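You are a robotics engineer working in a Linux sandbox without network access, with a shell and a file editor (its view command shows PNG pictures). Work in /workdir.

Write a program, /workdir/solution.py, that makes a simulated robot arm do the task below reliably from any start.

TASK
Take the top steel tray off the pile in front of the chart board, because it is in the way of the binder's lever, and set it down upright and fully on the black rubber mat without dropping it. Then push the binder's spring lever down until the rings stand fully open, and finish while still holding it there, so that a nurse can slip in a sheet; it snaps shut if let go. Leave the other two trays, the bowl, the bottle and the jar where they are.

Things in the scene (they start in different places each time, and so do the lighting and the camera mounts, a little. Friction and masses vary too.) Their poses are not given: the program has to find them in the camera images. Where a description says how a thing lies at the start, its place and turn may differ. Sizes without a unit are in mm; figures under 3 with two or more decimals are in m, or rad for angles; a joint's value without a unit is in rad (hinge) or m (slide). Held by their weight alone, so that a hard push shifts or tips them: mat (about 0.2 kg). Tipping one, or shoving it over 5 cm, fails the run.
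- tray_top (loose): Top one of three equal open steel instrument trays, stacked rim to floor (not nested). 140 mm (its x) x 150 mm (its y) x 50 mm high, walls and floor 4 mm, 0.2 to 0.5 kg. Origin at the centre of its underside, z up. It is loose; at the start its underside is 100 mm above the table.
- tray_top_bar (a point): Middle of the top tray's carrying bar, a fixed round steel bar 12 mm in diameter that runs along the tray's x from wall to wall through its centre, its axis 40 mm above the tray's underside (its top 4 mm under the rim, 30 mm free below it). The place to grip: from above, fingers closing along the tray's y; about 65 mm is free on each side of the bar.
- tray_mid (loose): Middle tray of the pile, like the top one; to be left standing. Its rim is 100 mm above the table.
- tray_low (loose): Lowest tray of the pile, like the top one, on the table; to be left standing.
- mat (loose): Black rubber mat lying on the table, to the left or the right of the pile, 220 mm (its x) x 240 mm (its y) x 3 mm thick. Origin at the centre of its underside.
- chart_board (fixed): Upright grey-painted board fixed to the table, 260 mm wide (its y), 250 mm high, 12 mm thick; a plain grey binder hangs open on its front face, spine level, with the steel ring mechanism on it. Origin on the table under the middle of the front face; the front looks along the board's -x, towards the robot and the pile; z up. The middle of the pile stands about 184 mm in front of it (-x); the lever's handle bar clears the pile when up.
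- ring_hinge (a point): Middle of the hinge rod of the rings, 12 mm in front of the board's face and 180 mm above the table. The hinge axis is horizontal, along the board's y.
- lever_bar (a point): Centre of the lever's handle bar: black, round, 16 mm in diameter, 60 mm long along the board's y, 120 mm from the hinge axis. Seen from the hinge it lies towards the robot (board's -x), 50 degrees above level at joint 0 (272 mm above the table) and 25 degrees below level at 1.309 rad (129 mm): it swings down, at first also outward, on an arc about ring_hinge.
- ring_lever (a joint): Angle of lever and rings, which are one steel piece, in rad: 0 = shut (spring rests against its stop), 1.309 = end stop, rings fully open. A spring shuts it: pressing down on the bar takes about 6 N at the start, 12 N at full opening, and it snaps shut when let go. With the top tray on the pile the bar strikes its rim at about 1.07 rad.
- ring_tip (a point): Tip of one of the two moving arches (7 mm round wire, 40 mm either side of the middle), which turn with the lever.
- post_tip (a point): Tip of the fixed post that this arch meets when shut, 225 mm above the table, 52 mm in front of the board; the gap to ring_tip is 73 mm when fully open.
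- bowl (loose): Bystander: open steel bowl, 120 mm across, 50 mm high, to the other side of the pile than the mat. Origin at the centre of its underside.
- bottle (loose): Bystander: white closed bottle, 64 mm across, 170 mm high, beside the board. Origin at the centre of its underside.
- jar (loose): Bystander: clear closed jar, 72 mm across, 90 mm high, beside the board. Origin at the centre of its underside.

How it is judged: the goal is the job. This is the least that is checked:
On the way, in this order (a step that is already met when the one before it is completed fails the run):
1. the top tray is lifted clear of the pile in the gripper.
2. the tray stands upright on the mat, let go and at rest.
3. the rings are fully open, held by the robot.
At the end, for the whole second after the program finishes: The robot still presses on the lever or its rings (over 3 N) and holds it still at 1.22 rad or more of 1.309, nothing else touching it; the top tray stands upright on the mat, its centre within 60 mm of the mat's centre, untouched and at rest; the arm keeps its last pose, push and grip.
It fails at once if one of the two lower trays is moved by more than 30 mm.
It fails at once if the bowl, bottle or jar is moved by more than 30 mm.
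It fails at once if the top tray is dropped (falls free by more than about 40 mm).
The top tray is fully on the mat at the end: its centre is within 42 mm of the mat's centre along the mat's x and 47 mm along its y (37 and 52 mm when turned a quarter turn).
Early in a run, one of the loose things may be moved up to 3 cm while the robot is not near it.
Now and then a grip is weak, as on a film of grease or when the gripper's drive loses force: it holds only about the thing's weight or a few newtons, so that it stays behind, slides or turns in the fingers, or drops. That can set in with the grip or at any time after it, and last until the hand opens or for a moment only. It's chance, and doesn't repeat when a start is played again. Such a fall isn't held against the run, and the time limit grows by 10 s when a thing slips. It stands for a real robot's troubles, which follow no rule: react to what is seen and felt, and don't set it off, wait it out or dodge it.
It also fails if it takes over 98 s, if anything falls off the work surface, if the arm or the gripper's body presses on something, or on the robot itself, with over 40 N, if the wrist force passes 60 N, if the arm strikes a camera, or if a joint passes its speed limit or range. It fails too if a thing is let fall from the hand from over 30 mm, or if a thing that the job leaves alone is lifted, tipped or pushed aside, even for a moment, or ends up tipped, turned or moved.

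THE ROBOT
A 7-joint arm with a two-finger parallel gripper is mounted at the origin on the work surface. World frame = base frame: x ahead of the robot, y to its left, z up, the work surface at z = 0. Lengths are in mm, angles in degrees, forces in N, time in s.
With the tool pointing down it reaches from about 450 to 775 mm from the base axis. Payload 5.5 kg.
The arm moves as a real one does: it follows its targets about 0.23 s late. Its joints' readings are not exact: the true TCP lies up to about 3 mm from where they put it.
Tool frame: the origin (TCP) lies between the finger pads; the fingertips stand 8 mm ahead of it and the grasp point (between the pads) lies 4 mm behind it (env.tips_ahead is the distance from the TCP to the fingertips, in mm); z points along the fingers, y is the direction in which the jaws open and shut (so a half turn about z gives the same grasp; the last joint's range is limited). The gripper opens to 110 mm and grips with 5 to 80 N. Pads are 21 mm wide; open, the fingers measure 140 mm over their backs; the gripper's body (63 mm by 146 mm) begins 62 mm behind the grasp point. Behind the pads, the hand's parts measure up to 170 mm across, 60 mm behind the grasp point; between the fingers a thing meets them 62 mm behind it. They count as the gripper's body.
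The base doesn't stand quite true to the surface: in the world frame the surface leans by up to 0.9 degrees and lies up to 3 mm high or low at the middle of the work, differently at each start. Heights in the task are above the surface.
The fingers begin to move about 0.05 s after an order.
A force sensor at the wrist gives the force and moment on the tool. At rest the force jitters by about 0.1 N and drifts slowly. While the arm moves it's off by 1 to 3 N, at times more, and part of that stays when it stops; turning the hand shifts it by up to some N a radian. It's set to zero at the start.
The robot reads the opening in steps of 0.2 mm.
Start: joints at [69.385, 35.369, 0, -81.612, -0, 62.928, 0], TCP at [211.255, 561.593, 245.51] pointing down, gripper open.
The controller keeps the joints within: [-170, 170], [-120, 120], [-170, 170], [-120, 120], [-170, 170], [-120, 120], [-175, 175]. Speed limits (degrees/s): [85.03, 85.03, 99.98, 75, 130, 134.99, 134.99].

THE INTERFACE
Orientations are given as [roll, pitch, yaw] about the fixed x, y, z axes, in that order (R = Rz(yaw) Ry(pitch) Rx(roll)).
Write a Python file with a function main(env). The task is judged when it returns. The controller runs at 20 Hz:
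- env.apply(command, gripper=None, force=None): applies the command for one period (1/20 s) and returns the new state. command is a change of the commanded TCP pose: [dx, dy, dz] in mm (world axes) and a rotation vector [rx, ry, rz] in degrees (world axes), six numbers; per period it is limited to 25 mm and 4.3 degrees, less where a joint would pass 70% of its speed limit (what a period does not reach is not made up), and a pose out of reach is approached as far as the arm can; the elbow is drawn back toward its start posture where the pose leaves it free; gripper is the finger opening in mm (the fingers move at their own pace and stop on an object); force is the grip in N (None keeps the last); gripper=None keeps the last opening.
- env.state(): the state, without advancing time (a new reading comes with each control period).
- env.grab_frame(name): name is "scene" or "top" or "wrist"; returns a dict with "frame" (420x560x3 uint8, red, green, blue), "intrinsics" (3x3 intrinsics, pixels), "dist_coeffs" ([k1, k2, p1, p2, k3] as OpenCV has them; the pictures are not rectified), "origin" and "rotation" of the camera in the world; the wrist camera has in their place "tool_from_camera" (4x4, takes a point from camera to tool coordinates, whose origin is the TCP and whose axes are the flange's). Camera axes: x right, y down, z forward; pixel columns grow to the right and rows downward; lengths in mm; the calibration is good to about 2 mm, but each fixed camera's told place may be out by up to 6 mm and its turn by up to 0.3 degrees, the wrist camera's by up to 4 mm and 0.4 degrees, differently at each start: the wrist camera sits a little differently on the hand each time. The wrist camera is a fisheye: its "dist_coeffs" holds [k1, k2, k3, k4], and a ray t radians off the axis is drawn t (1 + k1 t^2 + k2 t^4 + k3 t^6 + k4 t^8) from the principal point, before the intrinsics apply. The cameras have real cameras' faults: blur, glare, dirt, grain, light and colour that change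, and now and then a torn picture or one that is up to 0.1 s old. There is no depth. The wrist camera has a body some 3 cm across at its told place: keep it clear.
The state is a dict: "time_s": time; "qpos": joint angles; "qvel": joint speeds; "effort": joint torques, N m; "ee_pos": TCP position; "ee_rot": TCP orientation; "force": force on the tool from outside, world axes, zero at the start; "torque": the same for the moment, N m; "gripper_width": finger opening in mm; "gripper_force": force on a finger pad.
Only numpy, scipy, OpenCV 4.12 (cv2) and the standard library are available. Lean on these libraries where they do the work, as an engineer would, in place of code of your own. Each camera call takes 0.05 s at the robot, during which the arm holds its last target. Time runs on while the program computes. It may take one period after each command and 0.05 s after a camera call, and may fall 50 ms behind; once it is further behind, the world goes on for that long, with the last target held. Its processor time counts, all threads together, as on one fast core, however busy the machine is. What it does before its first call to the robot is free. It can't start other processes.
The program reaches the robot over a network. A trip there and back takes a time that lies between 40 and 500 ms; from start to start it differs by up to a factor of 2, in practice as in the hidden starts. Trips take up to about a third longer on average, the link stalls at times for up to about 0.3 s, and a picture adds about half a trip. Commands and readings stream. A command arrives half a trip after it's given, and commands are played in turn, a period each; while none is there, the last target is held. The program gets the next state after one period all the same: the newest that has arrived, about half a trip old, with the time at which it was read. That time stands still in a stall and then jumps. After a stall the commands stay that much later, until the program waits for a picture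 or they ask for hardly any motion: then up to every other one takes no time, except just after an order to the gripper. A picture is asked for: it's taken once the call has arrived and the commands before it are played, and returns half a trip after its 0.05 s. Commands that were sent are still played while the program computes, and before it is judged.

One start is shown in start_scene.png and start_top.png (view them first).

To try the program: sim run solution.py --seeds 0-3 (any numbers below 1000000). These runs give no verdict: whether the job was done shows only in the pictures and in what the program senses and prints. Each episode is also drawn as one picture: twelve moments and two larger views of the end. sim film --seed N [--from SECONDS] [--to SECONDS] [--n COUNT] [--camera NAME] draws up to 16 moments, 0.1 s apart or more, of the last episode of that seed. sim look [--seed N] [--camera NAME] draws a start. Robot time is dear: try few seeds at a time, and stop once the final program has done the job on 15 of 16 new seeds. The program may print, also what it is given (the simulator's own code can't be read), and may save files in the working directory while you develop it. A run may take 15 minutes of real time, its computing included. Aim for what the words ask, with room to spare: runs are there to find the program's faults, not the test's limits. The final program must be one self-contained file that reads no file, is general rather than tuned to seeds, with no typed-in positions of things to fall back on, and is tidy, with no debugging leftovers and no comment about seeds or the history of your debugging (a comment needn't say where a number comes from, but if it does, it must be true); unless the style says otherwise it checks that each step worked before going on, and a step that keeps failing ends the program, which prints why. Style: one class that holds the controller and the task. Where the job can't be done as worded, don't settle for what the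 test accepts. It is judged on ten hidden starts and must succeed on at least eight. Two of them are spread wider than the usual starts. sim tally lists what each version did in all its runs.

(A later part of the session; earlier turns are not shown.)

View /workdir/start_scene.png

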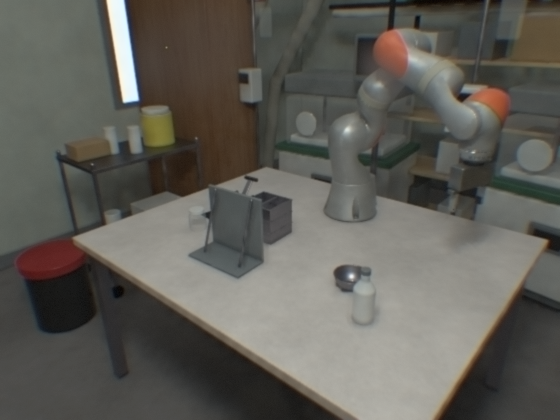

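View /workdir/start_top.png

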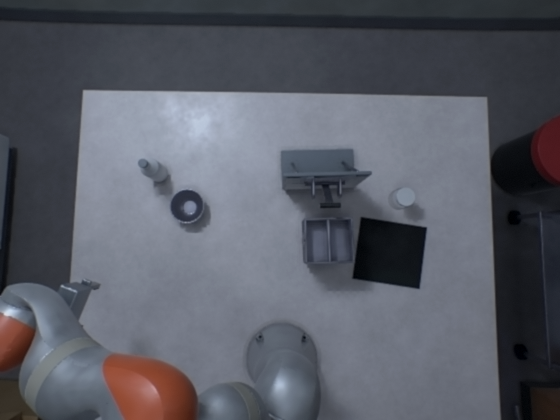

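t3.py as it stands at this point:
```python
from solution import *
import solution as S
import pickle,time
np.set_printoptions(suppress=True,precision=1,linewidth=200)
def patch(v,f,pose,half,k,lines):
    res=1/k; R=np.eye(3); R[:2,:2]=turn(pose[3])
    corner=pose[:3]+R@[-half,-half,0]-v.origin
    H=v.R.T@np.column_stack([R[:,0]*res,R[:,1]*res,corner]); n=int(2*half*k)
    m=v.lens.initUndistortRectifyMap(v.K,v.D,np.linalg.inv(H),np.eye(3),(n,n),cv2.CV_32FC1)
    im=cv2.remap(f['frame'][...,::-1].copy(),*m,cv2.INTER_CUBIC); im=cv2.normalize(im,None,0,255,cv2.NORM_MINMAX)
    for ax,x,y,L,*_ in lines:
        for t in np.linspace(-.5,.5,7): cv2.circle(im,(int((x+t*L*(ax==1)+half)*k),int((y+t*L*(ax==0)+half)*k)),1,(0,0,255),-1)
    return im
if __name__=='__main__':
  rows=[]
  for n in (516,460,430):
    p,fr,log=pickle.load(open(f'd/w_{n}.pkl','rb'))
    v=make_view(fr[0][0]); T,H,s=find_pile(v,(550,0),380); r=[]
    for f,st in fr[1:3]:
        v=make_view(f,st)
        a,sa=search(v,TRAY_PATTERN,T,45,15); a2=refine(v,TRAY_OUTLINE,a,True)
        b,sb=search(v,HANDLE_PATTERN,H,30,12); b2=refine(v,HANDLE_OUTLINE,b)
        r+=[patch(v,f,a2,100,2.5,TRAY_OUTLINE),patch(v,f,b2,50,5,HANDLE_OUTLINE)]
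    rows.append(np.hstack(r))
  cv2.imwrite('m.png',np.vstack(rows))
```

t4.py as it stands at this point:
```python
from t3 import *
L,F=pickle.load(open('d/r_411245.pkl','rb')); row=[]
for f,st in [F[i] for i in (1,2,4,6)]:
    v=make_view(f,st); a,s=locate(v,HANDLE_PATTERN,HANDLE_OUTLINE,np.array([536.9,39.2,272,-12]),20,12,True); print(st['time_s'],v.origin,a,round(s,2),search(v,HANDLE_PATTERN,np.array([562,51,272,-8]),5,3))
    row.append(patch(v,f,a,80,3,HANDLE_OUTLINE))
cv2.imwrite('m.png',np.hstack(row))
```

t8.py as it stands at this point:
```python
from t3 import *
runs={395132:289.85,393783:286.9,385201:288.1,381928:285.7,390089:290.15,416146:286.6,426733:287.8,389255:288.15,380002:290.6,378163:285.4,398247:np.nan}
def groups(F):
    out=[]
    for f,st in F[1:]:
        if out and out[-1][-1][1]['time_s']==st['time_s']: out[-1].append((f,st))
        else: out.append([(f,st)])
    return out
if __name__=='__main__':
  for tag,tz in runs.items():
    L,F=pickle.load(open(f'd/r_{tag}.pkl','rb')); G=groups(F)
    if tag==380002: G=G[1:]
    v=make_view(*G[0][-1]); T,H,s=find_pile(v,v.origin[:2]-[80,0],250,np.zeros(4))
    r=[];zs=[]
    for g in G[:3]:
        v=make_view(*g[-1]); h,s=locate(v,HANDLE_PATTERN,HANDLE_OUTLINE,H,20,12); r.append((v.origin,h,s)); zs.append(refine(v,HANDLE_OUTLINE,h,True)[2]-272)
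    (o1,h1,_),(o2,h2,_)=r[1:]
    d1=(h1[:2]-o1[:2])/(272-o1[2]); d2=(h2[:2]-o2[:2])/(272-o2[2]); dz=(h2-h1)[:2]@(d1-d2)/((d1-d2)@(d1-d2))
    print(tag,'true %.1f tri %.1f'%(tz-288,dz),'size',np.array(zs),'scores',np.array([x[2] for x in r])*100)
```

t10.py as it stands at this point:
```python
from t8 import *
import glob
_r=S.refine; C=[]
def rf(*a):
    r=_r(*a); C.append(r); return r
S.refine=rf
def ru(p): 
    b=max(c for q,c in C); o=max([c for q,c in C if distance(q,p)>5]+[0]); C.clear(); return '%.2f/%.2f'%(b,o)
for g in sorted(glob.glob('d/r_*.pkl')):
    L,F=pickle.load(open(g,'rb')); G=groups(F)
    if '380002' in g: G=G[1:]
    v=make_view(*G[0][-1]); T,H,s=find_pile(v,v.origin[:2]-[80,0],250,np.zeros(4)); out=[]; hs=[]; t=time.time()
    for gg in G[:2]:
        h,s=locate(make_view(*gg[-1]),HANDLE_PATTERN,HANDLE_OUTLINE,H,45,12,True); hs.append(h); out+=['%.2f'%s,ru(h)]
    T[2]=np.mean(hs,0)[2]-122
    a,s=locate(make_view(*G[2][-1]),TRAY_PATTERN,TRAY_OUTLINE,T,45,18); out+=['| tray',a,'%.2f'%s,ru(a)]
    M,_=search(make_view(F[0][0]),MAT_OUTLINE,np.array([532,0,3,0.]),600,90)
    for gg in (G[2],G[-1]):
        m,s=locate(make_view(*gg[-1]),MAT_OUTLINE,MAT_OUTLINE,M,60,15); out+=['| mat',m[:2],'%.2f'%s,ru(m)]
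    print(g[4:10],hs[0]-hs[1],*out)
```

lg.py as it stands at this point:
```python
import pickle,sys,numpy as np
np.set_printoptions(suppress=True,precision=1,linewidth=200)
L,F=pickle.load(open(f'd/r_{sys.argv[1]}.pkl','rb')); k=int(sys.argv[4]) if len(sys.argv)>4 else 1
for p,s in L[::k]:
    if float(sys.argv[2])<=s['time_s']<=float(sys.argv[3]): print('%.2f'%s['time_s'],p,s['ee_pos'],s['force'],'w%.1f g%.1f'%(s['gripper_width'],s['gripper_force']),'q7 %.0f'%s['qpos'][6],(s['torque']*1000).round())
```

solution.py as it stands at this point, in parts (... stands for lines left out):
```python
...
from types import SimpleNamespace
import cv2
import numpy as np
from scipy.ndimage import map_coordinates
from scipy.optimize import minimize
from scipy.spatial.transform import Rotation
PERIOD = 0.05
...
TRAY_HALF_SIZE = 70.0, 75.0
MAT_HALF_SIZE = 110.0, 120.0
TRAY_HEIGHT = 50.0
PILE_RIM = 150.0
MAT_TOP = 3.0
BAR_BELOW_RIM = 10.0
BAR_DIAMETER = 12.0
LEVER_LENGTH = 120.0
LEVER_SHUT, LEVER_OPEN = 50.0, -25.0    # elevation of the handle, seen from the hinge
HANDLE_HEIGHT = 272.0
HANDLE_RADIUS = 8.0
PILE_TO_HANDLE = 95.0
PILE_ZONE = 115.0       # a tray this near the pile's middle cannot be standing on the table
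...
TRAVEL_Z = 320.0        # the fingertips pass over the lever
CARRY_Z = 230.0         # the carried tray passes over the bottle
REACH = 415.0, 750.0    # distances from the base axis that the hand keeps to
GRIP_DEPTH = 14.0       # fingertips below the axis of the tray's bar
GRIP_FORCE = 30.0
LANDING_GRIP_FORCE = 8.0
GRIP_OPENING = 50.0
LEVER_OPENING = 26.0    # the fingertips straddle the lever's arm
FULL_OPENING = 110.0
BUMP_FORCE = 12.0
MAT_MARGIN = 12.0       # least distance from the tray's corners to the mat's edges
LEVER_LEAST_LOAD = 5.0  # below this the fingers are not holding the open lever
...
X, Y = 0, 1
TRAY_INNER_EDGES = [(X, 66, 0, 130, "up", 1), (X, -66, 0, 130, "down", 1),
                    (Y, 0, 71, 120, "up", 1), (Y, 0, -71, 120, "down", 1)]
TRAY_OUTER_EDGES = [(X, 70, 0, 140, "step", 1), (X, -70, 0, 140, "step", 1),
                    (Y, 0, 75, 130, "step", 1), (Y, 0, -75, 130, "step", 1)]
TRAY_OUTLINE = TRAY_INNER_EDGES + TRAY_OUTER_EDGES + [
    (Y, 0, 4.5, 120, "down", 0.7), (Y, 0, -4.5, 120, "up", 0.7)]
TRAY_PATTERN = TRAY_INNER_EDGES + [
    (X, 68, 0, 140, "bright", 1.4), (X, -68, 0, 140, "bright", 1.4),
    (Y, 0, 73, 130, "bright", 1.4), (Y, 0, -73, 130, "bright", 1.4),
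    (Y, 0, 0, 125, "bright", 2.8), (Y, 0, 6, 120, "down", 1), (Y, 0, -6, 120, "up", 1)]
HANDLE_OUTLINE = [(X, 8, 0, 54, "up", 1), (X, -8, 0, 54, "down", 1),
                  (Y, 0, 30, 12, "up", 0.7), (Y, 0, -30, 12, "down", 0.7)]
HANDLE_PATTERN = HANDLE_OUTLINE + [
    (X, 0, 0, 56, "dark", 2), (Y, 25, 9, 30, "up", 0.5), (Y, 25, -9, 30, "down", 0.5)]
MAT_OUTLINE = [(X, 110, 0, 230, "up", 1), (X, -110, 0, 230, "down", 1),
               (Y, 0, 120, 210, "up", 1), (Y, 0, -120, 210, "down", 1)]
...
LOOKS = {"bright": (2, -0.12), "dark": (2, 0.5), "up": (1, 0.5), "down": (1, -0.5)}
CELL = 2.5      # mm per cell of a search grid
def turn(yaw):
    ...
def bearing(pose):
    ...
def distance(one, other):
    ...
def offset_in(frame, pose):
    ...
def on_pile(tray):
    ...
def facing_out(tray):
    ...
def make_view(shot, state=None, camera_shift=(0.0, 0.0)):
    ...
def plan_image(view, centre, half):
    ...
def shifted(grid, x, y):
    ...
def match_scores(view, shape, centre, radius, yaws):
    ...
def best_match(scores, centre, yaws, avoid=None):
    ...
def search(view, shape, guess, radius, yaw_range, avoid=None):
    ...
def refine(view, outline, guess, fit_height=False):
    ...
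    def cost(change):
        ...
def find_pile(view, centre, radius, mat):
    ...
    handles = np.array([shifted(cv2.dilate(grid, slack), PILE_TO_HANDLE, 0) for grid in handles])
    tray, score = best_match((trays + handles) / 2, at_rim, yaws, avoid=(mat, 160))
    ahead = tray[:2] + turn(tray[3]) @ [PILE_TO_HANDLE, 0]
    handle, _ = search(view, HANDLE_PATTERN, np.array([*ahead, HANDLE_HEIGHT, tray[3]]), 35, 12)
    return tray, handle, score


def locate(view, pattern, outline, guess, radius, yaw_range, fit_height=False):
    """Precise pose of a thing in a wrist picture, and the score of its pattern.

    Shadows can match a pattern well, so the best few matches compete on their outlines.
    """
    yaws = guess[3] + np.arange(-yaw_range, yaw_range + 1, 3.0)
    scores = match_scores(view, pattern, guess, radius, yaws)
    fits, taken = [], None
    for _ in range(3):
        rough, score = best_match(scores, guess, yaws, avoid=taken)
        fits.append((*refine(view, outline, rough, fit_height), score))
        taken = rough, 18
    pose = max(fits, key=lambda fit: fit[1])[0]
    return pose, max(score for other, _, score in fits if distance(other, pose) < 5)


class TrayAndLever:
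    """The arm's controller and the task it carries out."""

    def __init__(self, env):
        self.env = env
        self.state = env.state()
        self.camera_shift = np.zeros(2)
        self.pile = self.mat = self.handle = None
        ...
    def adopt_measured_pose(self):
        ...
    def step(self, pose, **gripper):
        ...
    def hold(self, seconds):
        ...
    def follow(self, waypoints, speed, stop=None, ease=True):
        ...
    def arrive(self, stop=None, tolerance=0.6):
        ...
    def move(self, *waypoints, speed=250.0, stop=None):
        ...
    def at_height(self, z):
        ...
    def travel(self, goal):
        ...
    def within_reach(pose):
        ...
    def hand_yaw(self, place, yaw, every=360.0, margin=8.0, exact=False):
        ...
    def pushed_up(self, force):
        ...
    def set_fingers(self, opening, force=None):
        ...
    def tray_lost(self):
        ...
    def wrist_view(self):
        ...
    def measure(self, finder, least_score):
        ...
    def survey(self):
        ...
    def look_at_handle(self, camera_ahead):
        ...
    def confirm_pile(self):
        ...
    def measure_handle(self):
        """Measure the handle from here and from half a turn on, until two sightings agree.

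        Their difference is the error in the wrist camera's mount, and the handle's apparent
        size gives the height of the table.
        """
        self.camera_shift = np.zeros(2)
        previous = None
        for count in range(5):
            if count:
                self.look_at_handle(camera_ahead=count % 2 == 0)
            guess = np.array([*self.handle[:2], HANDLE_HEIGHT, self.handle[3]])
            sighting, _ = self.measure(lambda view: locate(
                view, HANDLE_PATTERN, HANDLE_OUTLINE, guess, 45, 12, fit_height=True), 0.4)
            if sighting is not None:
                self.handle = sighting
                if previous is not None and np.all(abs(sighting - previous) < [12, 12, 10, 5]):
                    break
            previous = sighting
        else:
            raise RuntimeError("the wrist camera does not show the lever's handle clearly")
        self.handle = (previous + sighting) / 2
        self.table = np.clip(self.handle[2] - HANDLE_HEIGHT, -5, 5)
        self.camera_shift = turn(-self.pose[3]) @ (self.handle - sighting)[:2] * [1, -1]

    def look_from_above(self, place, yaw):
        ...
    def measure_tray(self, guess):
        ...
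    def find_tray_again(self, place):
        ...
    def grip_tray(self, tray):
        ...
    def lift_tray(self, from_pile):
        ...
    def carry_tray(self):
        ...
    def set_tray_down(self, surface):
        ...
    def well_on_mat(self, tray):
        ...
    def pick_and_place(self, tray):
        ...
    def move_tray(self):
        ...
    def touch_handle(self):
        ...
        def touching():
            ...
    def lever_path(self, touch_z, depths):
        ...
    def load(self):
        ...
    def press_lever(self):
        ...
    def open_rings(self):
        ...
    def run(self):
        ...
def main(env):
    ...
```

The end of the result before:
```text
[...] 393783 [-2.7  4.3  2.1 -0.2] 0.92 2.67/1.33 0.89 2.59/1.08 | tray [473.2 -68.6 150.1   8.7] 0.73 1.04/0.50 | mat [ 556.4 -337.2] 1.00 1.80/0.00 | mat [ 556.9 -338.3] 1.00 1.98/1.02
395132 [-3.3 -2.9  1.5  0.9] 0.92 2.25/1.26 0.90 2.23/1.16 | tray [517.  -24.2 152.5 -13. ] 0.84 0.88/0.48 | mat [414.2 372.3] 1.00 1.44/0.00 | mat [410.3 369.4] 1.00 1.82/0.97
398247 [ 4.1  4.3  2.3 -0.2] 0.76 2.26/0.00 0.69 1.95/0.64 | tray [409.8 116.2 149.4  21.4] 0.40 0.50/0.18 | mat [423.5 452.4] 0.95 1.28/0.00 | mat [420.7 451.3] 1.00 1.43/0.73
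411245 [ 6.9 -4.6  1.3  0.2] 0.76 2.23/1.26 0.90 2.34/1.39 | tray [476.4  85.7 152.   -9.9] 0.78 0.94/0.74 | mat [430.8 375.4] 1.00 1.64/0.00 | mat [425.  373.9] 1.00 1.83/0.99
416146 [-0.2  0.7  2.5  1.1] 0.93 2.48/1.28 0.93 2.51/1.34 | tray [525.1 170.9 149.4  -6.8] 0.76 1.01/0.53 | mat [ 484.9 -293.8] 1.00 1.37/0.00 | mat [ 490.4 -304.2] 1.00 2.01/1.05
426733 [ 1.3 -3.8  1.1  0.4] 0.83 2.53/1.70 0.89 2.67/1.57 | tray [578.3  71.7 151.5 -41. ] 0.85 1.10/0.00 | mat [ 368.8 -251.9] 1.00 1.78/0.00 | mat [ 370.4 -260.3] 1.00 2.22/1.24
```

```bash
cd /workdir; awk 'length>100{print FILENAME": "FNR}' solution.py; sim run solution.py --seeds 1005 | grep -v drawn; sim run solution.py --seeds 2000-2007 | grep -v printed
```

```text
seed 1005: ran (59.42 s, 3.92 s of it while the program computed)
  peaks (forces smoothed over 0.04 s; joint_speed as a share of its limit): {'wrist_N': 20.83, 'joint_speed': 0.56}
  printed:
    The tray stands 4 mm from the mat's centre.
    Lever held 143.3 mm down (stroke 142.6 mm) with 21 N.
    Done: the tray is on the mat and the rings are held open.
1 run
seed 2000: ran (58.4 s, 4.16 s of it while the program computed)
  peaks (forces smoothed over 0.04 s; joint_speed as a share of its limit): {'wrist_N': 20.49, 'joint_speed': 0.57}
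    The tray stands 7 mm from the mat's centre.
    Lever held 143.2 mm down (stroke 142.6 mm) with 21 N.
    Done: the tray is on the mat and the rings are held open.
seed 2001: ran (30.38 s, 4.63 s of it while the program computed)
  peaks (forces smoothed over 0.04 s; joint_speed as a share of its limit): {'wrist_N': 3.35, 'joint_speed': 0.59}
    Stopped: the wrist camera does not show the lever's handle clearly.
seed 2002: ran (61.43 s, 3.96 s of it while the program computed)
  peaks (forces smoothed over 0.04 s; joint_speed as a share of its limit): {'wrist_N': 22.59, 'joint_speed': 0.58}
    The tray stands 9 mm from the mat's centre.
    Lever held 143.2 mm down (stroke 142.6 mm) with 23 N.
    Done: the tray is on the mat and the rings are held open.
seed 2003: ran (61.03 s, 4.05 s of it while the program computed)
  peaks (forces smoothed over 0.04 s; joint_speed as a share of its limit): {'wrist_N': 21.35, 'joint_speed': 0.59}
    The tray stands 9 mm from the mat's centre.
    Lever held 143.5 mm down (stroke 142.6 mm) with 21 N.
    Done: the tray is on the mat and the rings are held open.
seed 2004: ran (56.18 s, 4.15 s of it while the program computed)
  peaks (forces smoothed over 0.04 s; joint_speed as a share of its limit): {'wrist_N': 19.79, 'joint_speed': 0.55}
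    The tray stands 9 mm from the mat's centre.
    Lever held 143.2 mm down (stroke 142.6 mm) with 20 N.
    Done: the tray is on the mat and the rings are held open.
seed 2005: ran (59.86 s, 4.2 s of it while the program computed)
  peaks (forces smoothed over 0.04 s; joint_speed as a share of its limit): {'wrist_N': 21.59, 'joint_speed': 0.57}
    The tray stands 6 mm from the mat's centre.
    Lever held 143.7 mm down (stroke 142.6 mm) with 21 N.
    Done: the tray is on the mat and the rings are held open.
seed 2006: ran (57.96 s, 4.09 s of it while the program computed)
  peaks (forces smoothed over 0.04 s; joint_speed as a share of its limit): {'wrist_N': 20.71, 'joint_speed': 0.56}
    The tray stands 6 mm from the mat's centre.
    Lever held 143.5 mm down (stroke 142.6 mm) with 21 N.
    Done: the tray is on the mat and the rings are held open.
seed 2007: ran (61.11 s, 3.99 s of it while the program computed)
  peaks (forces smoothed over 0.04 s; joint_speed as a share of its limit): {'wrist_N': 20.08, 'joint_speed': 0.56}
    The tray stands 11 mm from the mat's centre.
    Lever held 143.5 mm down (stroke 142.6 mm) with 20 N.
    Done: the tray is on the mat and the rings are held open.
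seed 2000 drawn, picture: /workdir/pics/film_38_2000.png
seed 2001 drawn, picture: /workdir/pics/film_38_2001.png
seed 2002 drawn, picture: /workdir/pics/film_38_2002.png
seed 2003 drawn, picture: /workdir/pics/film_38_2003.png
seed 2004 drawn, picture: /workdir/pics/film_38_2004.png
seed 2005 drawn, picture: /workdir/pics/film_38_2005.png
seed 2006 drawn, picture: /workdir/pics/film_38_2006.png
seed 2007 drawn, picture: /workdir/pics/film_38_2007.png
8 run
```

```bash
cd /workdir; cat solution.py tail.py | sed 's/for count in range(5)/for count in range(2)/' > dev.py; sim run dev.py --seeds 2001 | tee o.txt; cat > t4.py <<'E'
from t3 import *
import sys
L,F=pickle.load(open(f'd/r_{sys.argv[1]}.pkl','rb')); row=[]
v=make_view(*F[1]); T,H,s=find_pile(v,v.origin[:2]-[80,0],250,np.zeros(4)); print(T,H,s)
for f,st in F[1:]:
    v=make_view(f,st); a,s=locate(v,HANDLE_PATTERN,HANDLE_OUTLINE,H,45,12,True); print(st['time_s'],v.origin,a,round(s,2))
    row.append(patch(v,f,a,70,3,HANDLE_OUTLINE))
cv2.imwrite('m.png',np.hstack(row[:2]+row[-2:]))
E
python3 t4.py $(awk '/tag/{print $2}' o.txt)
```

View /workdir/m.png

```text
seed 2001: ran (14.92 s, 3.19 s of it while the program computed)
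  peaks (forces smoothed over 0.04 s; joint_speed as a share of its limit): {'wrist_N': 3.34, 'joint_speed': 0.59}
  printed:
    0.0 adopt_measured_pose None w110.4 [0. 0. 0.]
    0.0 survey None [506.3 -86.3 150.   27. ] [587.6 -42.1 272.   27. ] [543.6 422.3   3.   15. ] [0. 0.]
    6.2 confirm_pile None [504.1 -87.4 150.   27. ] [584.2 -41.  272.   27. ] [543.6 422.3   3.   15. ] [0. 0.]
    Stopped: the wrist camera does not show the lever's handle clearly.
    tag 395639
seed 2001 drawn, picture: /workdir/pics/film_39_2001.png
1 run
[504.  -87.1 150.   27. ] [584.2 -40.7 272.   27. ] 0.7567168474197388
6.175 [575.  -69.3 449.5] [588.2 -41.2 273.8  25.3] 0.75
6.175 [575.  -69.3 449.5] [588.1 -41.3 273.9  25.2] 0.74
6.175 [575.  -69.3 449.5] [588.1 -41.3 274.1  25.1] 0.75
11.6417 [556.7 -38.7 449.4] [593.3 -42.6 271.1  25.8] 0.71
11.6417 [556.7 -38.7 449.4] [593.7 -43.  271.   25. ] 0.69
11.6417 [556.7 -38.7 449.4] [594.5 -43.7 267.4  25.5] 0.69
```

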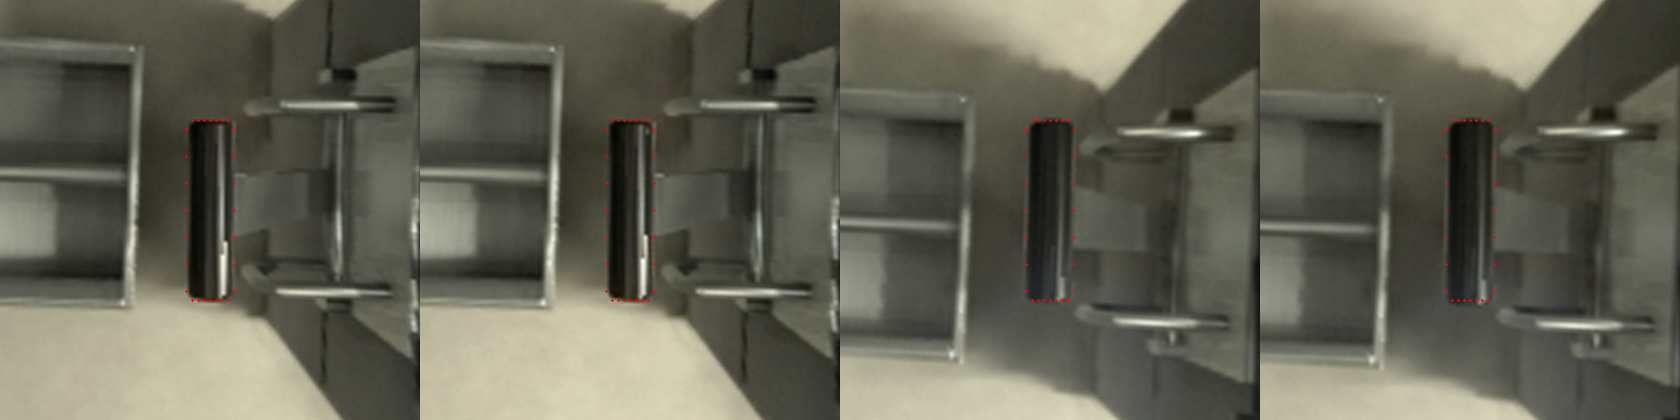

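```bash
cd /workdir; cat > t4.py <<'E'
from t3 import *
_r=S.refine
def rf(*a):
    r=_r(*a); print('     ',a[2],r[0],round(r[1],2)); return r
S.refine=rf
L,F=pickle.load(open(f'd/r_395639.pkl','rb'))
print(len(F))
for H,I in (([584.2,-41,272,27.],(2,3)),([588.1,-41.3,272,25.2],(4,5,6))):
  for i in I:
    print(i,locate(make_view(*F[i]),HANDLE_PATTERN,HANDLE_OUTLINE,np.array(H),45,12,True))
E
python3 t4.py; sed -n '/def measure_handle/,/def look_from/p' dev.py
```

```text
7
      [584.2 -41.  272.   27. ] [588.1 -41.4 274.1  25.2] 1.72
      [593.7 -58.8 272.   21. ] [592.  -41.3 250.   24.6] 1.5
      [553.3 -51.  272.   18. ] [546.6 -38.3 273.2  26.5] 0.9
2 (array([588.1, -41.4, 274.1,  25.2]), 0.7470446825027466)
      [584.2 -41.  272.   27. ] [588.2 -41.3 274.1  25.1] 1.72
      [593.7 -58.8 272.   21. ] [591.5 -41.3 253.   24.7] 1.5
      [553.3 -51.  272.   18. ] [546.5 -38.3 273.2  26.7] 0.89
3 (array([588.2, -41.3, 274.1,  25.1]), 0.7497640252113342)
      [590.2 -45.8 272.   25.2] [593.3 -42.6 271.2  25.9] 1.37
      [599.8 -60.5 272.   31.2] [602.1 -58.9 266.7  26.3] 1.13
      [580.6 -25.5 272.   25.2] [565.6 -28.3 268.3  27.3] 0.9
4 (array([593.3, -42.6, 271.2,  25.9]), 0.7269903421401978)
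      [590.2 -45.8 272.   25.2] [593.3 -42.8 271.5  25.9] 1.34
      [599.8 -60.5 272.   31.2] [603.2 -59.9 262.9  26.1] 1.12
      [626.1 -21.5 272.   34.2] [626.5 -21.7 269.6  27.3] 1.41
5 (array([626.5, -21.7, 269.6,  27.3]), 0.5374182462692261)
      [590.2 -45.8 272.   25.2] [593.5 -43.1 270.7  25.8] 1.36
      [599.8 -60.5 272.   31.2] [603.1 -59.9 263.   25.8] 1.11
      [625.6 -21.2 272.   28.2] [626.4 -21.7 269.7  27.3] 1.4
6 (array([626.4, -21.7, 269.7,  27.3]), 0.5374407768249512)
    def measure_handle(self):
        """Measure the handle from here and from half a turn on, until two sightings agree.

        Their difference is the error in the wrist camera's mount, and the handle's apparent
        size gives the height of the table.
        """
        self.camera_shift = np.zeros(2)
        previous = None
        for count in range(2):
            if count:
                self.look_at_handle(camera_ahead=count % 2 == 0)
            guess = np.array([*self.handle[:2], HANDLE_HEIGHT, self.handle[3]])
            sighting, _ = self.measure(lambda view: locate(
                view, HANDLE_PATTERN, HANDLE_OUTLINE, guess, 45, 12, fit_height=True), 0.4)
            if sighting is not None:
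                self.handle = sighting
                if previous is not None and np.all(abs(sighting - previous) < [12, 12, 10, 5]):
                    break
            previous = sighting
        else:
            raise RuntimeError("the wrist camera does not show the lever's handle clearly")
        self.handle = (previous + sighting) / 2
        self.table = np.clip(self.handle[2] - HANDLE_HEIGHT, -5, 5)
        self.camera_shift = turn(-self.pose[3]) @ (self.handle - sighting)[:2] * [1, -1]

    def look_from_above(self, place, yaw):
```

```bash
cd /workdir; python3 - <<'E'
s=open('solution.py').read()
a=s.index('def locate('); b=s.index('class TrayAndLever')
s=s[:a]+'''def locate(view, pattern, outline, guess, radius, yaw_range, fit_height=False):
    """Precise pose of a thing in a wrist picture, and the score of its pattern.

    Shadows can look much like a thing, so the best few matches compete on their pattern's
    score, their outline's contrast and their nearness to the guess together.
    """
    yaws = guess[3] + np.arange(-yaw_range, yaw_range + 1, 3.0)
    scores = match_scores(view, pattern, guess, radius, yaws)
    fits, taken = [], None
    for _ in range(3):
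        rough, score = best_match(scores, guess, yaws, avoid=taken)
        pose, contrast = refine(view, outline, rough, fit_height)
        nearness = 1 / (1 + 0.3 * distance(pose, guess) / radius)
        fits.append((score * contrast * nearness, pose, score))
        taken = rough, 18
    return max(fits, key=lambda fit: fit[0])[1:]


'''+s[b:]
open('solution.py','w').write(s)
E
cat > t10.py <<'E'
from t8 import *
import glob,inspect
src=inspect.getsource(S.locate).replace("return max(fits, key=lambda fit: fit[0])[1:]","b=max(fits,key=lambda f:f[0]); return b[1],'%.2f x%.1f'%(b[2],b[0]/max([f[0] for f in fits if distance(f[1],b[1])>6]+[b[0]/9.9]))")
exec(src)
for g in sorted(glob.glob('d/r_*.pkl')):
    L,F=pickle.load(open(g,'rb')); G=groups(F)
    if '380002' in g: G=G[1:]
    v=make_view(*G[0][-1]); T,H,s=find_pile(v,v.origin[:2]-[80,0],250,np.zeros(4)); out=[]; hs=[]
    for gg in G[:2]:
        for fr in gg[-2:]:
            h,s=locate(make_view(*fr),HANDLE_PATTERN,HANDLE_OUTLINE,H,45,12,True); out+=[s,';']
        hs.append(h); H=np.array([*h[:2],272,h[3]])
    T[2]=np.mean(hs,0)[2]-122
    if len(G)>2:
        a,s=locate(make_view(*G[2][-1]),TRAY_PATTERN,TRAY_OUTLINE,T,45,18); out+=['| tray',a,s]
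    print(g[4:10],hs[0]-hs[1],*out)
E
python3 t10.py
```

```text
372264 [ 5.4 -0.2  4.5 -0.3] 0.84 x2.0 ; 0.84 x2.1 ; 0.95 x2.9 ; 0.96 x3.4 ; | tray [477.  -69.  156.5  20. ] 0.81 x3.9
378163 [-2.5  0.7  2.6 -0.1] 0.77 x2.1 ; 0.77 x2.1 ; 0.70 x1.4 ; 0.69 x1.4 ; | tray [481.4  63.8 149.1  10.5] 0.70 x3.2
380002 [ 3.5 -6.2  0.9  0.2] 0.82 x3.1 ; 0.82 x3.1 ; 0.91 x2.3 ; 0.91 x2.2 ; | tray [476.2 111.1 153.7 -13.4] 0.76 x3.7
381928 [ 1.9 -0.2  4.7 -0.3] 0.81 x2.0 ; 0.81 x2.0 ; 0.86 x1.7 ; 0.86 x1.8 ; | tray [474.2 -93.4 149.3  22.9] 0.83 x3.3
385201 [-4.7 -2.7  0.7  0.6] 0.92 x4.7 ; 0.92 x4.6 ; 0.91 x4.1 ; 0.91 x4.1 ; | tray [493.7  90.9 150.8  -8.8] 0.82 x9.9
389255 [-0.3  0.3  1.5  0.3] 0.92 x5.1 ; 0.92 x5.0 ; 0.86 x5.2 ; 0.87 x5.1 ; | tray [422.5 -59.8 148.7 -14.4] 0.79 x9.9
390084 [ 5.1 -0.4 -0.1 -0.5] 0.85 x2.6 ; 0.85 x2.6 ; 0.87 x2.5 ; 0.87 x2.6 ; | tray [430.  -46.7 152.5  21.9] 0.74 x4.7
390089 [ 2.7 -2.  -0.6  0.5] 0.92 x3.8 ; 0.92 x4.1 ; 0.95 x4.6 ; 0.95 x4.5 ; | tray [498.  -32.7 149.5 -11.1] 0.53 x2.0
393783 [-2.7  4.3  2.1 -0.2] 0.92 x4.1 ; 0.92 x4.1 ; 0.93 x5.8 ; 0.93 x5.6 ; | tray [473.2 -68.6 150.1   8.7] 0.73 x3.9
395132 [-3.3 -2.9  1.4  0.9] 0.92 x9.9 ; 0.92 x3.4 ; 0.87 x9.9 ; 0.87 x4.4 ; | tray [517.  -24.1 152.5 -13. ] 0.84 x4.1
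395639 [-5.2  1.6  2.7 -0.8] 0.74 x2.2 ; 0.75 x2.2 ; 0.71 x1.6 ; 0.72 x1.6 ;
398247 [ 4.1  4.3  2.4 -0.2] 0.76 x9.9 ; 0.76 x9.9 ; 0.70 x5.3 ; 0.70 x6.0 ; | tray [410.1 116.3 149.3  21.4] 0.40 x5.3
411245 [ 6.8 -4.6  1.4  0.1] 0.76 x1.4 ; 0.76 x1.4 ; 0.91 x2.1 ; 0.91 x2.1 ; | tray [476.4  85.7 152.   -9.9] 0.78 x2.2
416146 [-0.2  0.7  2.3  1.3] 0.93 x4.1 ; 0.93 x4.1 ; 0.88 x4.3 ; 0.88 x4.5 ; | tray [525.1 170.9 149.4  -6.8] 0.76 x3.4
426733 [ 1.3 -3.8  1.4  0.7] 0.82 x2.0 ; 0.83 x2.0 ; 0.85 x2.5 ; 0.85 x2.5 ; | tray [578.4  71.6 151.3 -41. ] 0.85 x9.9
```

```bash
cd /workdir; sim run solution.py --seeds 3000-3007 | grep -v -e printed
```

```text
seed 3000: ran (60.63 s, 4.15 s of it while the program computed)
  peaks (forces smoothed over 0.04 s; joint_speed as a share of its limit): {'wrist_N': 20.93, 'joint_speed': 0.57}
    The tray stands 6 mm from the mat's centre.
    Lever held 143.8 mm down (stroke 142.6 mm) with 21 N.
    Done: the tray is on the mat and the rings are held open.
seed 3001: ran (62.69 s, 3.98 s of it while the program computed)
  peaks (forces smoothed over 0.04 s; joint_speed as a share of its limit): {'wrist_N': 20.12, 'joint_speed': 0.59}
    The tray stands 15 mm from the mat's centre.
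    Lever held 143.6 mm down (stroke 142.6 mm) with 20 N.
    Done: the tray is on the mat and the rings are held open.
seed 3002: ran (61.76 s, 4.15 s of it while the program computed)
  peaks (forces smoothed over 0.04 s; joint_speed as a share of its limit): {'wrist_N': 20.22, 'joint_speed': 0.56}
    The tray stands 15 mm from the mat's centre.
    Lever held 143.7 mm down (stroke 142.6 mm) with 20 N.
    Done: the tray is on the mat and the rings are held open.
seed 3003: ran (55.6 s, 4.34 s of it while the program computed)
  peaks (forces smoothed over 0.04 s; joint_speed as a share of its limit): {'wrist_N': 20.41, 'joint_speed': 0.61}
    The tray stands 6 mm from the mat's centre.
    Lever held 143.3 mm down (stroke 142.6 mm) with 20 N.
    Done: the tray is on the mat and the rings are held open.
seed 3004: ran (59.35 s, 3.88 s of it while the program computed)
  peaks (forces smoothed over 0.04 s; joint_speed as a share of its limit): {'wrist_N': 21.72, 'joint_speed': 0.55}
    The tray stands 3 mm from the mat's centre.
    Lever held 143.6 mm down (stroke 142.6 mm) with 22 N.
    Done: the tray is on the mat and the rings are held open.
seed 3005: ran (56.3 s, 3.88 s of it while the program computed)
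  peaks (forces smoothed over 0.04 s; joint_speed as a share of its limit): {'wrist_N': 19.75, 'joint_speed': 0.57}
    The tray stands 7 mm from the mat's centre.
    Lever held 143.0 mm down (stroke 142.6 mm) with 20 N.
    Done: the tray is on the mat and the rings are held open.
seed 3006: ran (56.66 s, 3.71 s of it while the program computed)
  peaks (forces smoothed over 0.04 s; joint_speed as a share of its limit): {'wrist_N': 20.19, 'joint_speed': 0.58}
    The tray stands 7 mm from the mat's centre.
    Lever held 143.4 mm down (stroke 142.6 mm) with 20 N.
    Done: the tray is on the mat and the rings are held open.
seed 3007: ran (60.77 s, 3.73 s of it while the program computed)
  peaks (forces smoothed over 0.04 s; joint_speed as a share of its limit): {'wrist_N': 21.27, 'joint_speed': 0.56}
    The tray stands 5 mm from the mat's centre.
    Lever held 143.4 mm down (stroke 142.6 mm) with 21 N.
    Done: the tray is on the mat and the rings are held open.
seed 3000 drawn, picture: /workdir/pics/film_47_3000.png
seed 3001 drawn, picture: /workdir/pics/film_47_3001.png
seed 3002 drawn, picture: /workdir/pics/film_47_3002.png
seed 3003 drawn, picture: /workdir/pics/film_47_3003.png
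seed 3004 drawn, picture: /workdir/pics/film_47_3004.png
seed 3005 drawn, picture: /workdir/pics/film_47_3005.png
seed 3006 drawn, picture: /workdir/pics/film_47_3006.png
seed 3007 drawn, picture: /workdir/pics/film_47_3007.png
8 run
```

```bash
cd /workdir; sim run solution.py --seeds 3008-3015 | grep -v -e printed; sim tally; python3 -c "
import cv2,glob,numpy as np
im=[cv2.imread(glob.glob(f'pics/film_*_{s}.png')[0])[675:] for s in range(3000,3016)]
im=[np.hstack([i[120:300,200:400],cv2.resize(i[100:370,700:1100],(267,180))]) for i in im]
cv2.imwrite('m.png',np.vstack([np.hstack(im[i:i+4]) for i in range(0,16,4)]))"
```

View /workdir/m.png

```text
seed 3008: ran (80.86 s, 5.73 s of it while the program computed)
  peaks (forces smoothed over 0.04 s; joint_speed as a share of its limit): {'wrist_N': 20.66, 'joint_speed': 0.56}
    The tray is not in the fingers; looking for it.
    The tray is not in the fingers; looking for it.
    The tray stands 9 mm from the mat's centre.
    Lever held 143.2 mm down (stroke 142.6 mm) with 21 N.
    Done: the tray is on the mat and the rings are held open.
seed 3009: ran (59.95 s, 4.03 s of it while the program computed)
  peaks (forces smoothed over 0.04 s; joint_speed as a share of its limit): {'wrist_N': 20.29, 'joint_speed': 0.58}
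    The tray stands 9 mm from the mat's centre.
    Lever held 143.1 mm down (stroke 142.6 mm) with 20 N.
    Done: the tray is on the mat and the rings are held open.
seed 3010: ran (71.84 s, 5.06 s of it while the program computed)
  peaks (forces smoothed over 0.04 s; joint_speed as a share of its limit): {'wrist_N': 20.85, 'joint_speed': 0.57}
    The tray is not in the fingers; looking for it.
    The tray stands 5 mm from the mat's centre.
    Lever held 143.4 mm down (stroke 142.6 mm) with 21 N.
    Done: the tray is on the mat and the rings are held open.
seed 3011: ran (62.65 s, 4.33 s of it while the program computed)
  peaks (forces smoothed over 0.04 s; joint_speed as a share of its limit): {'wrist_N': 22.67, 'joint_speed': 0.56}
    The tray stands 6 mm from the mat's centre.
    Lever held 143.6 mm down (stroke 142.6 mm) with 23 N.
    Done: the tray is on the mat and the rings are held open.
seed 3012: ran (58.44 s, 4.35 s of it while the program computed)
  peaks (forces smoothed over 0.04 s; joint_speed as a share of its limit): {'wrist_N': 20.21, 'joint_speed': 0.54}
    The tray stands 3 mm from the mat's centre.
    Lever held 143.0 mm down (stroke 142.6 mm) with 20 N.
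    Done: the tray is on the mat and the rings are held open.
seed 3013: ran (58.56 s, 3.98 s of it while the program computed)
  peaks (forces smoothed over 0.04 s; joint_speed as a share of its limit): {'wrist_N': 20.8, 'joint_speed': 0.57}
    The tray stands 8 mm from the mat's centre.
    Lever held 143.0 mm down (stroke 142.6 mm) with 21 N.
    Done: the tray is on the mat and the rings are held open.
seed 3014: ran (63.82 s, 4.07 s of it while the program computed)
  peaks (forces smoothed over 0.04 s; joint_speed as a share of its limit): {'wrist_N': 21.01, 'joint_speed': 0.58}
    The tray stands 6 mm from the mat's centre.
    Lever held 143.0 mm down (stroke 142.6 mm) with 21 N.
    Done: the tray is on the mat and the rings are held open.
seed 3015: ran (57.56 s, 4.05 s of it while the program computed)
  peaks (forces smoothed over 0.04 s; joint_speed as a share of its limit): {'wrist_N': 20.43, 'joint_speed': 0.58}
    The tray stands 8 mm from the mat's centre.
    Lever held 143.3 mm down (stroke 142.6 mm) with 20 N.
    Done: the tray is on the mat and the rings are held open.
seed 3008 drawn, picture: /workdir/pics/film_55_3008.png
seed 3009 drawn, picture: /workdir/pics/film_55_3009.png
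seed 3010 drawn, picture: /workdir/pics/film_55_3010.png
seed 3011 drawn, picture: /workdir/pics/film_55_3011.png
seed 3012 drawn, picture: /workdir/pics/film_55_3012.png
seed 3013 drawn, picture: /workdir/pics/film_55_3013.png
seed 3014 drawn, picture: /workdir/pics/film_55_3014.png
seed 3015 drawn, picture: /workdir/pics/film_55_3015.png
8 run
versions 1-1: 2 runs
version 2, probe.py: 3 runs, on seeds 0-1,17; peak wrist force 2 N, highest fall 0 mm, largest shift of a thing to be left alone 0 mm
version 3, dev.py: 1 runs, on seeds 0; peak wrist force 60 N, highest fall 0 mm, largest shift of a thing to be left alone 0 mm
version 4, dev.py: 1 runs, on seeds 0; peak wrist force 22 N, highest fall 0 mm, largest shift of a thing to be left alone 0 mm
version 5, dev.py: 4 runs, on seeds 1-4; peak wrist force 22 N, highest fall 0 mm, largest shift of a thing to be left alone 0 mm
version 6, dev.py: 2 runs, on seeds 8,21; peak wrist force 21 N, highest fall 0 mm, largest shift of a thing to be left alone 0 mm
version 7, dev.py: 4 runs, on seeds 37,39,58,61; peak wrist force 22 N, highest fall 0 mm, largest shift of a thing to be left alone 0 mm
version 8, dev.py: 3 runs, on seeds 41,58,88; peak wrist force 22 N, highest fall 0 mm, largest shift of a thing to be left alone 0 mm
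version 9, solution.py: 8 runs, on seeds 1000-1007; peak wrist force 22 N, highest fall 0 mm, largest shift of a thing to be left alone 0 mm
version 10, dev.py: 1 runs, on seeds 1005; peak wrist force 17 N, highest fall 0 mm, largest shift of a thing to be left alone 0 mm
version 11, solution.py: 9 runs, on seeds 1005,2000-2007; peak wrist force 23 N, highest fall 0 mm, largest shift of a thing to be left alone 0 mm
version 12, dev.py: 1 runs, on seeds 2001; peak wrist force 3 N, highest fall 0 mm, largest shift of a thing to be left alone 0 mm
version 13, solution.py as it stands: 16 runs, on seeds 3000-3015; peak wrist force 23 N, highest fall 0 mm, largest shift of a thing to be left alone 0 mm
```

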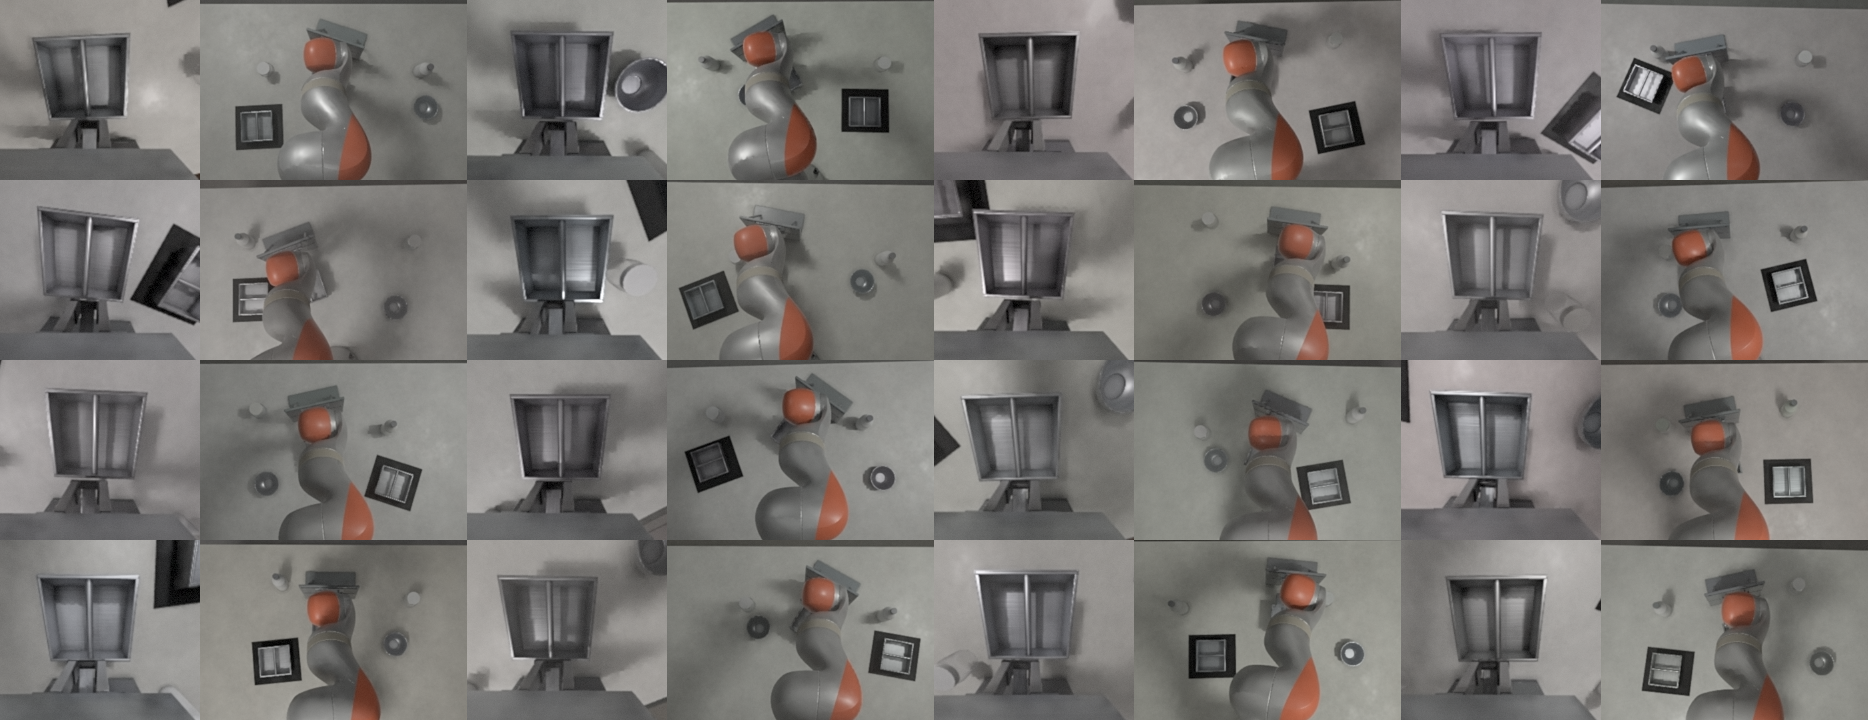

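```bash
cd /workdir; a=$(sim film --seed 3008 --from 18 --to 48 --n 16 --camera scene | grep -o '/workdir.*png'); b=$(sim film --seed 3010 --from 18 --to 36 --n 16 --camera scene| grep -o '/workdir.*png'); python3 -c "
import cv2,numpy as np
cv2.imwrite('pics/slips.png',np.hstack([cv2.imread('$a'),cv2.imread('$b')]))"; mkdir -p scratch; mv t*.py dev.py inj.py lg.py probe.py vis.py m.png m2.png o.txt d looks scratch/; rm -rf __pycache__; ls; grep -n -i -e seed -e debug -e 'open(' solution.py; sim tally | tail -1
```

View /workdir/pics/slips.png

```text
pics
scratch
solution.py
start_scene.png
start_top.png
version 13, solution.py as it stands: 16 runs, on seeds 3000-3015; peak wrist force 23 N, highest fall 0 mm, largest shift of a thing to be left alone 0 mm
```

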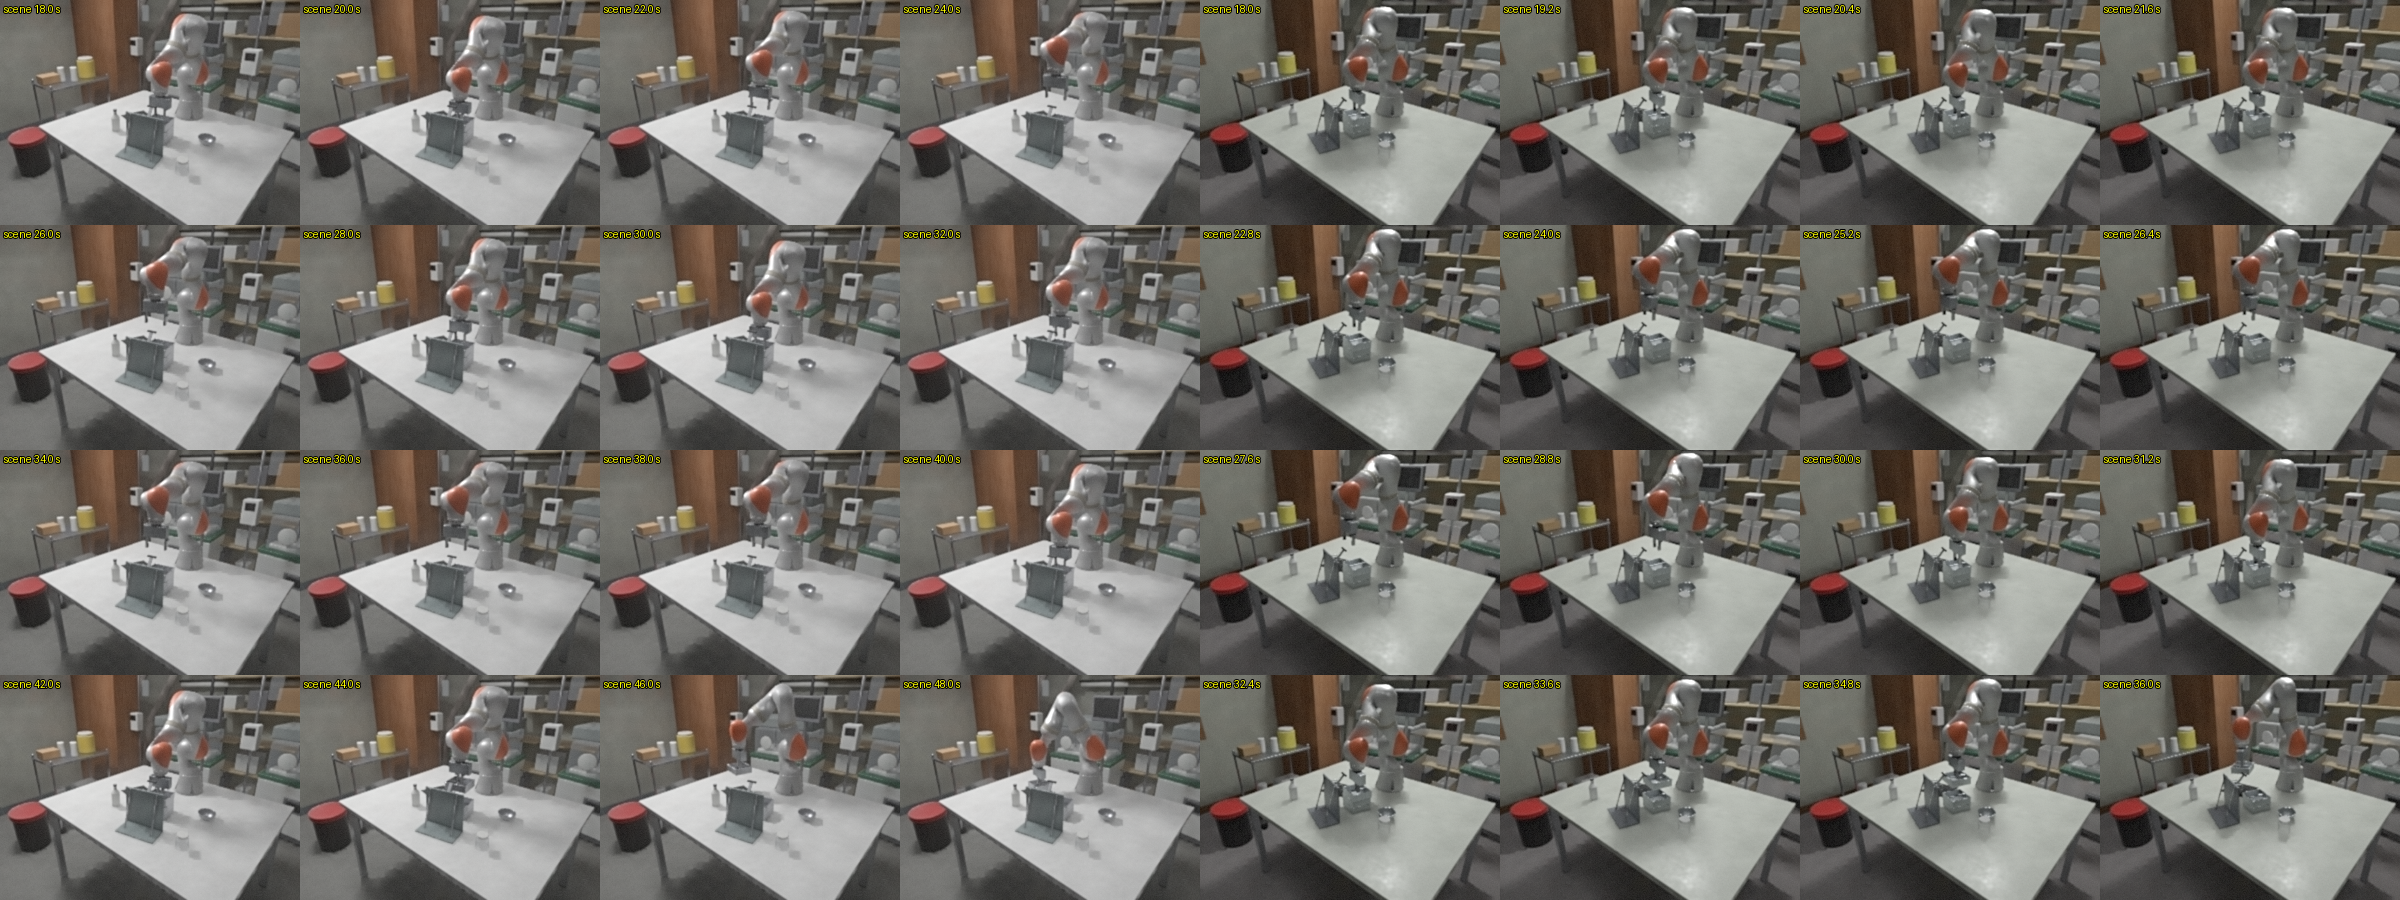

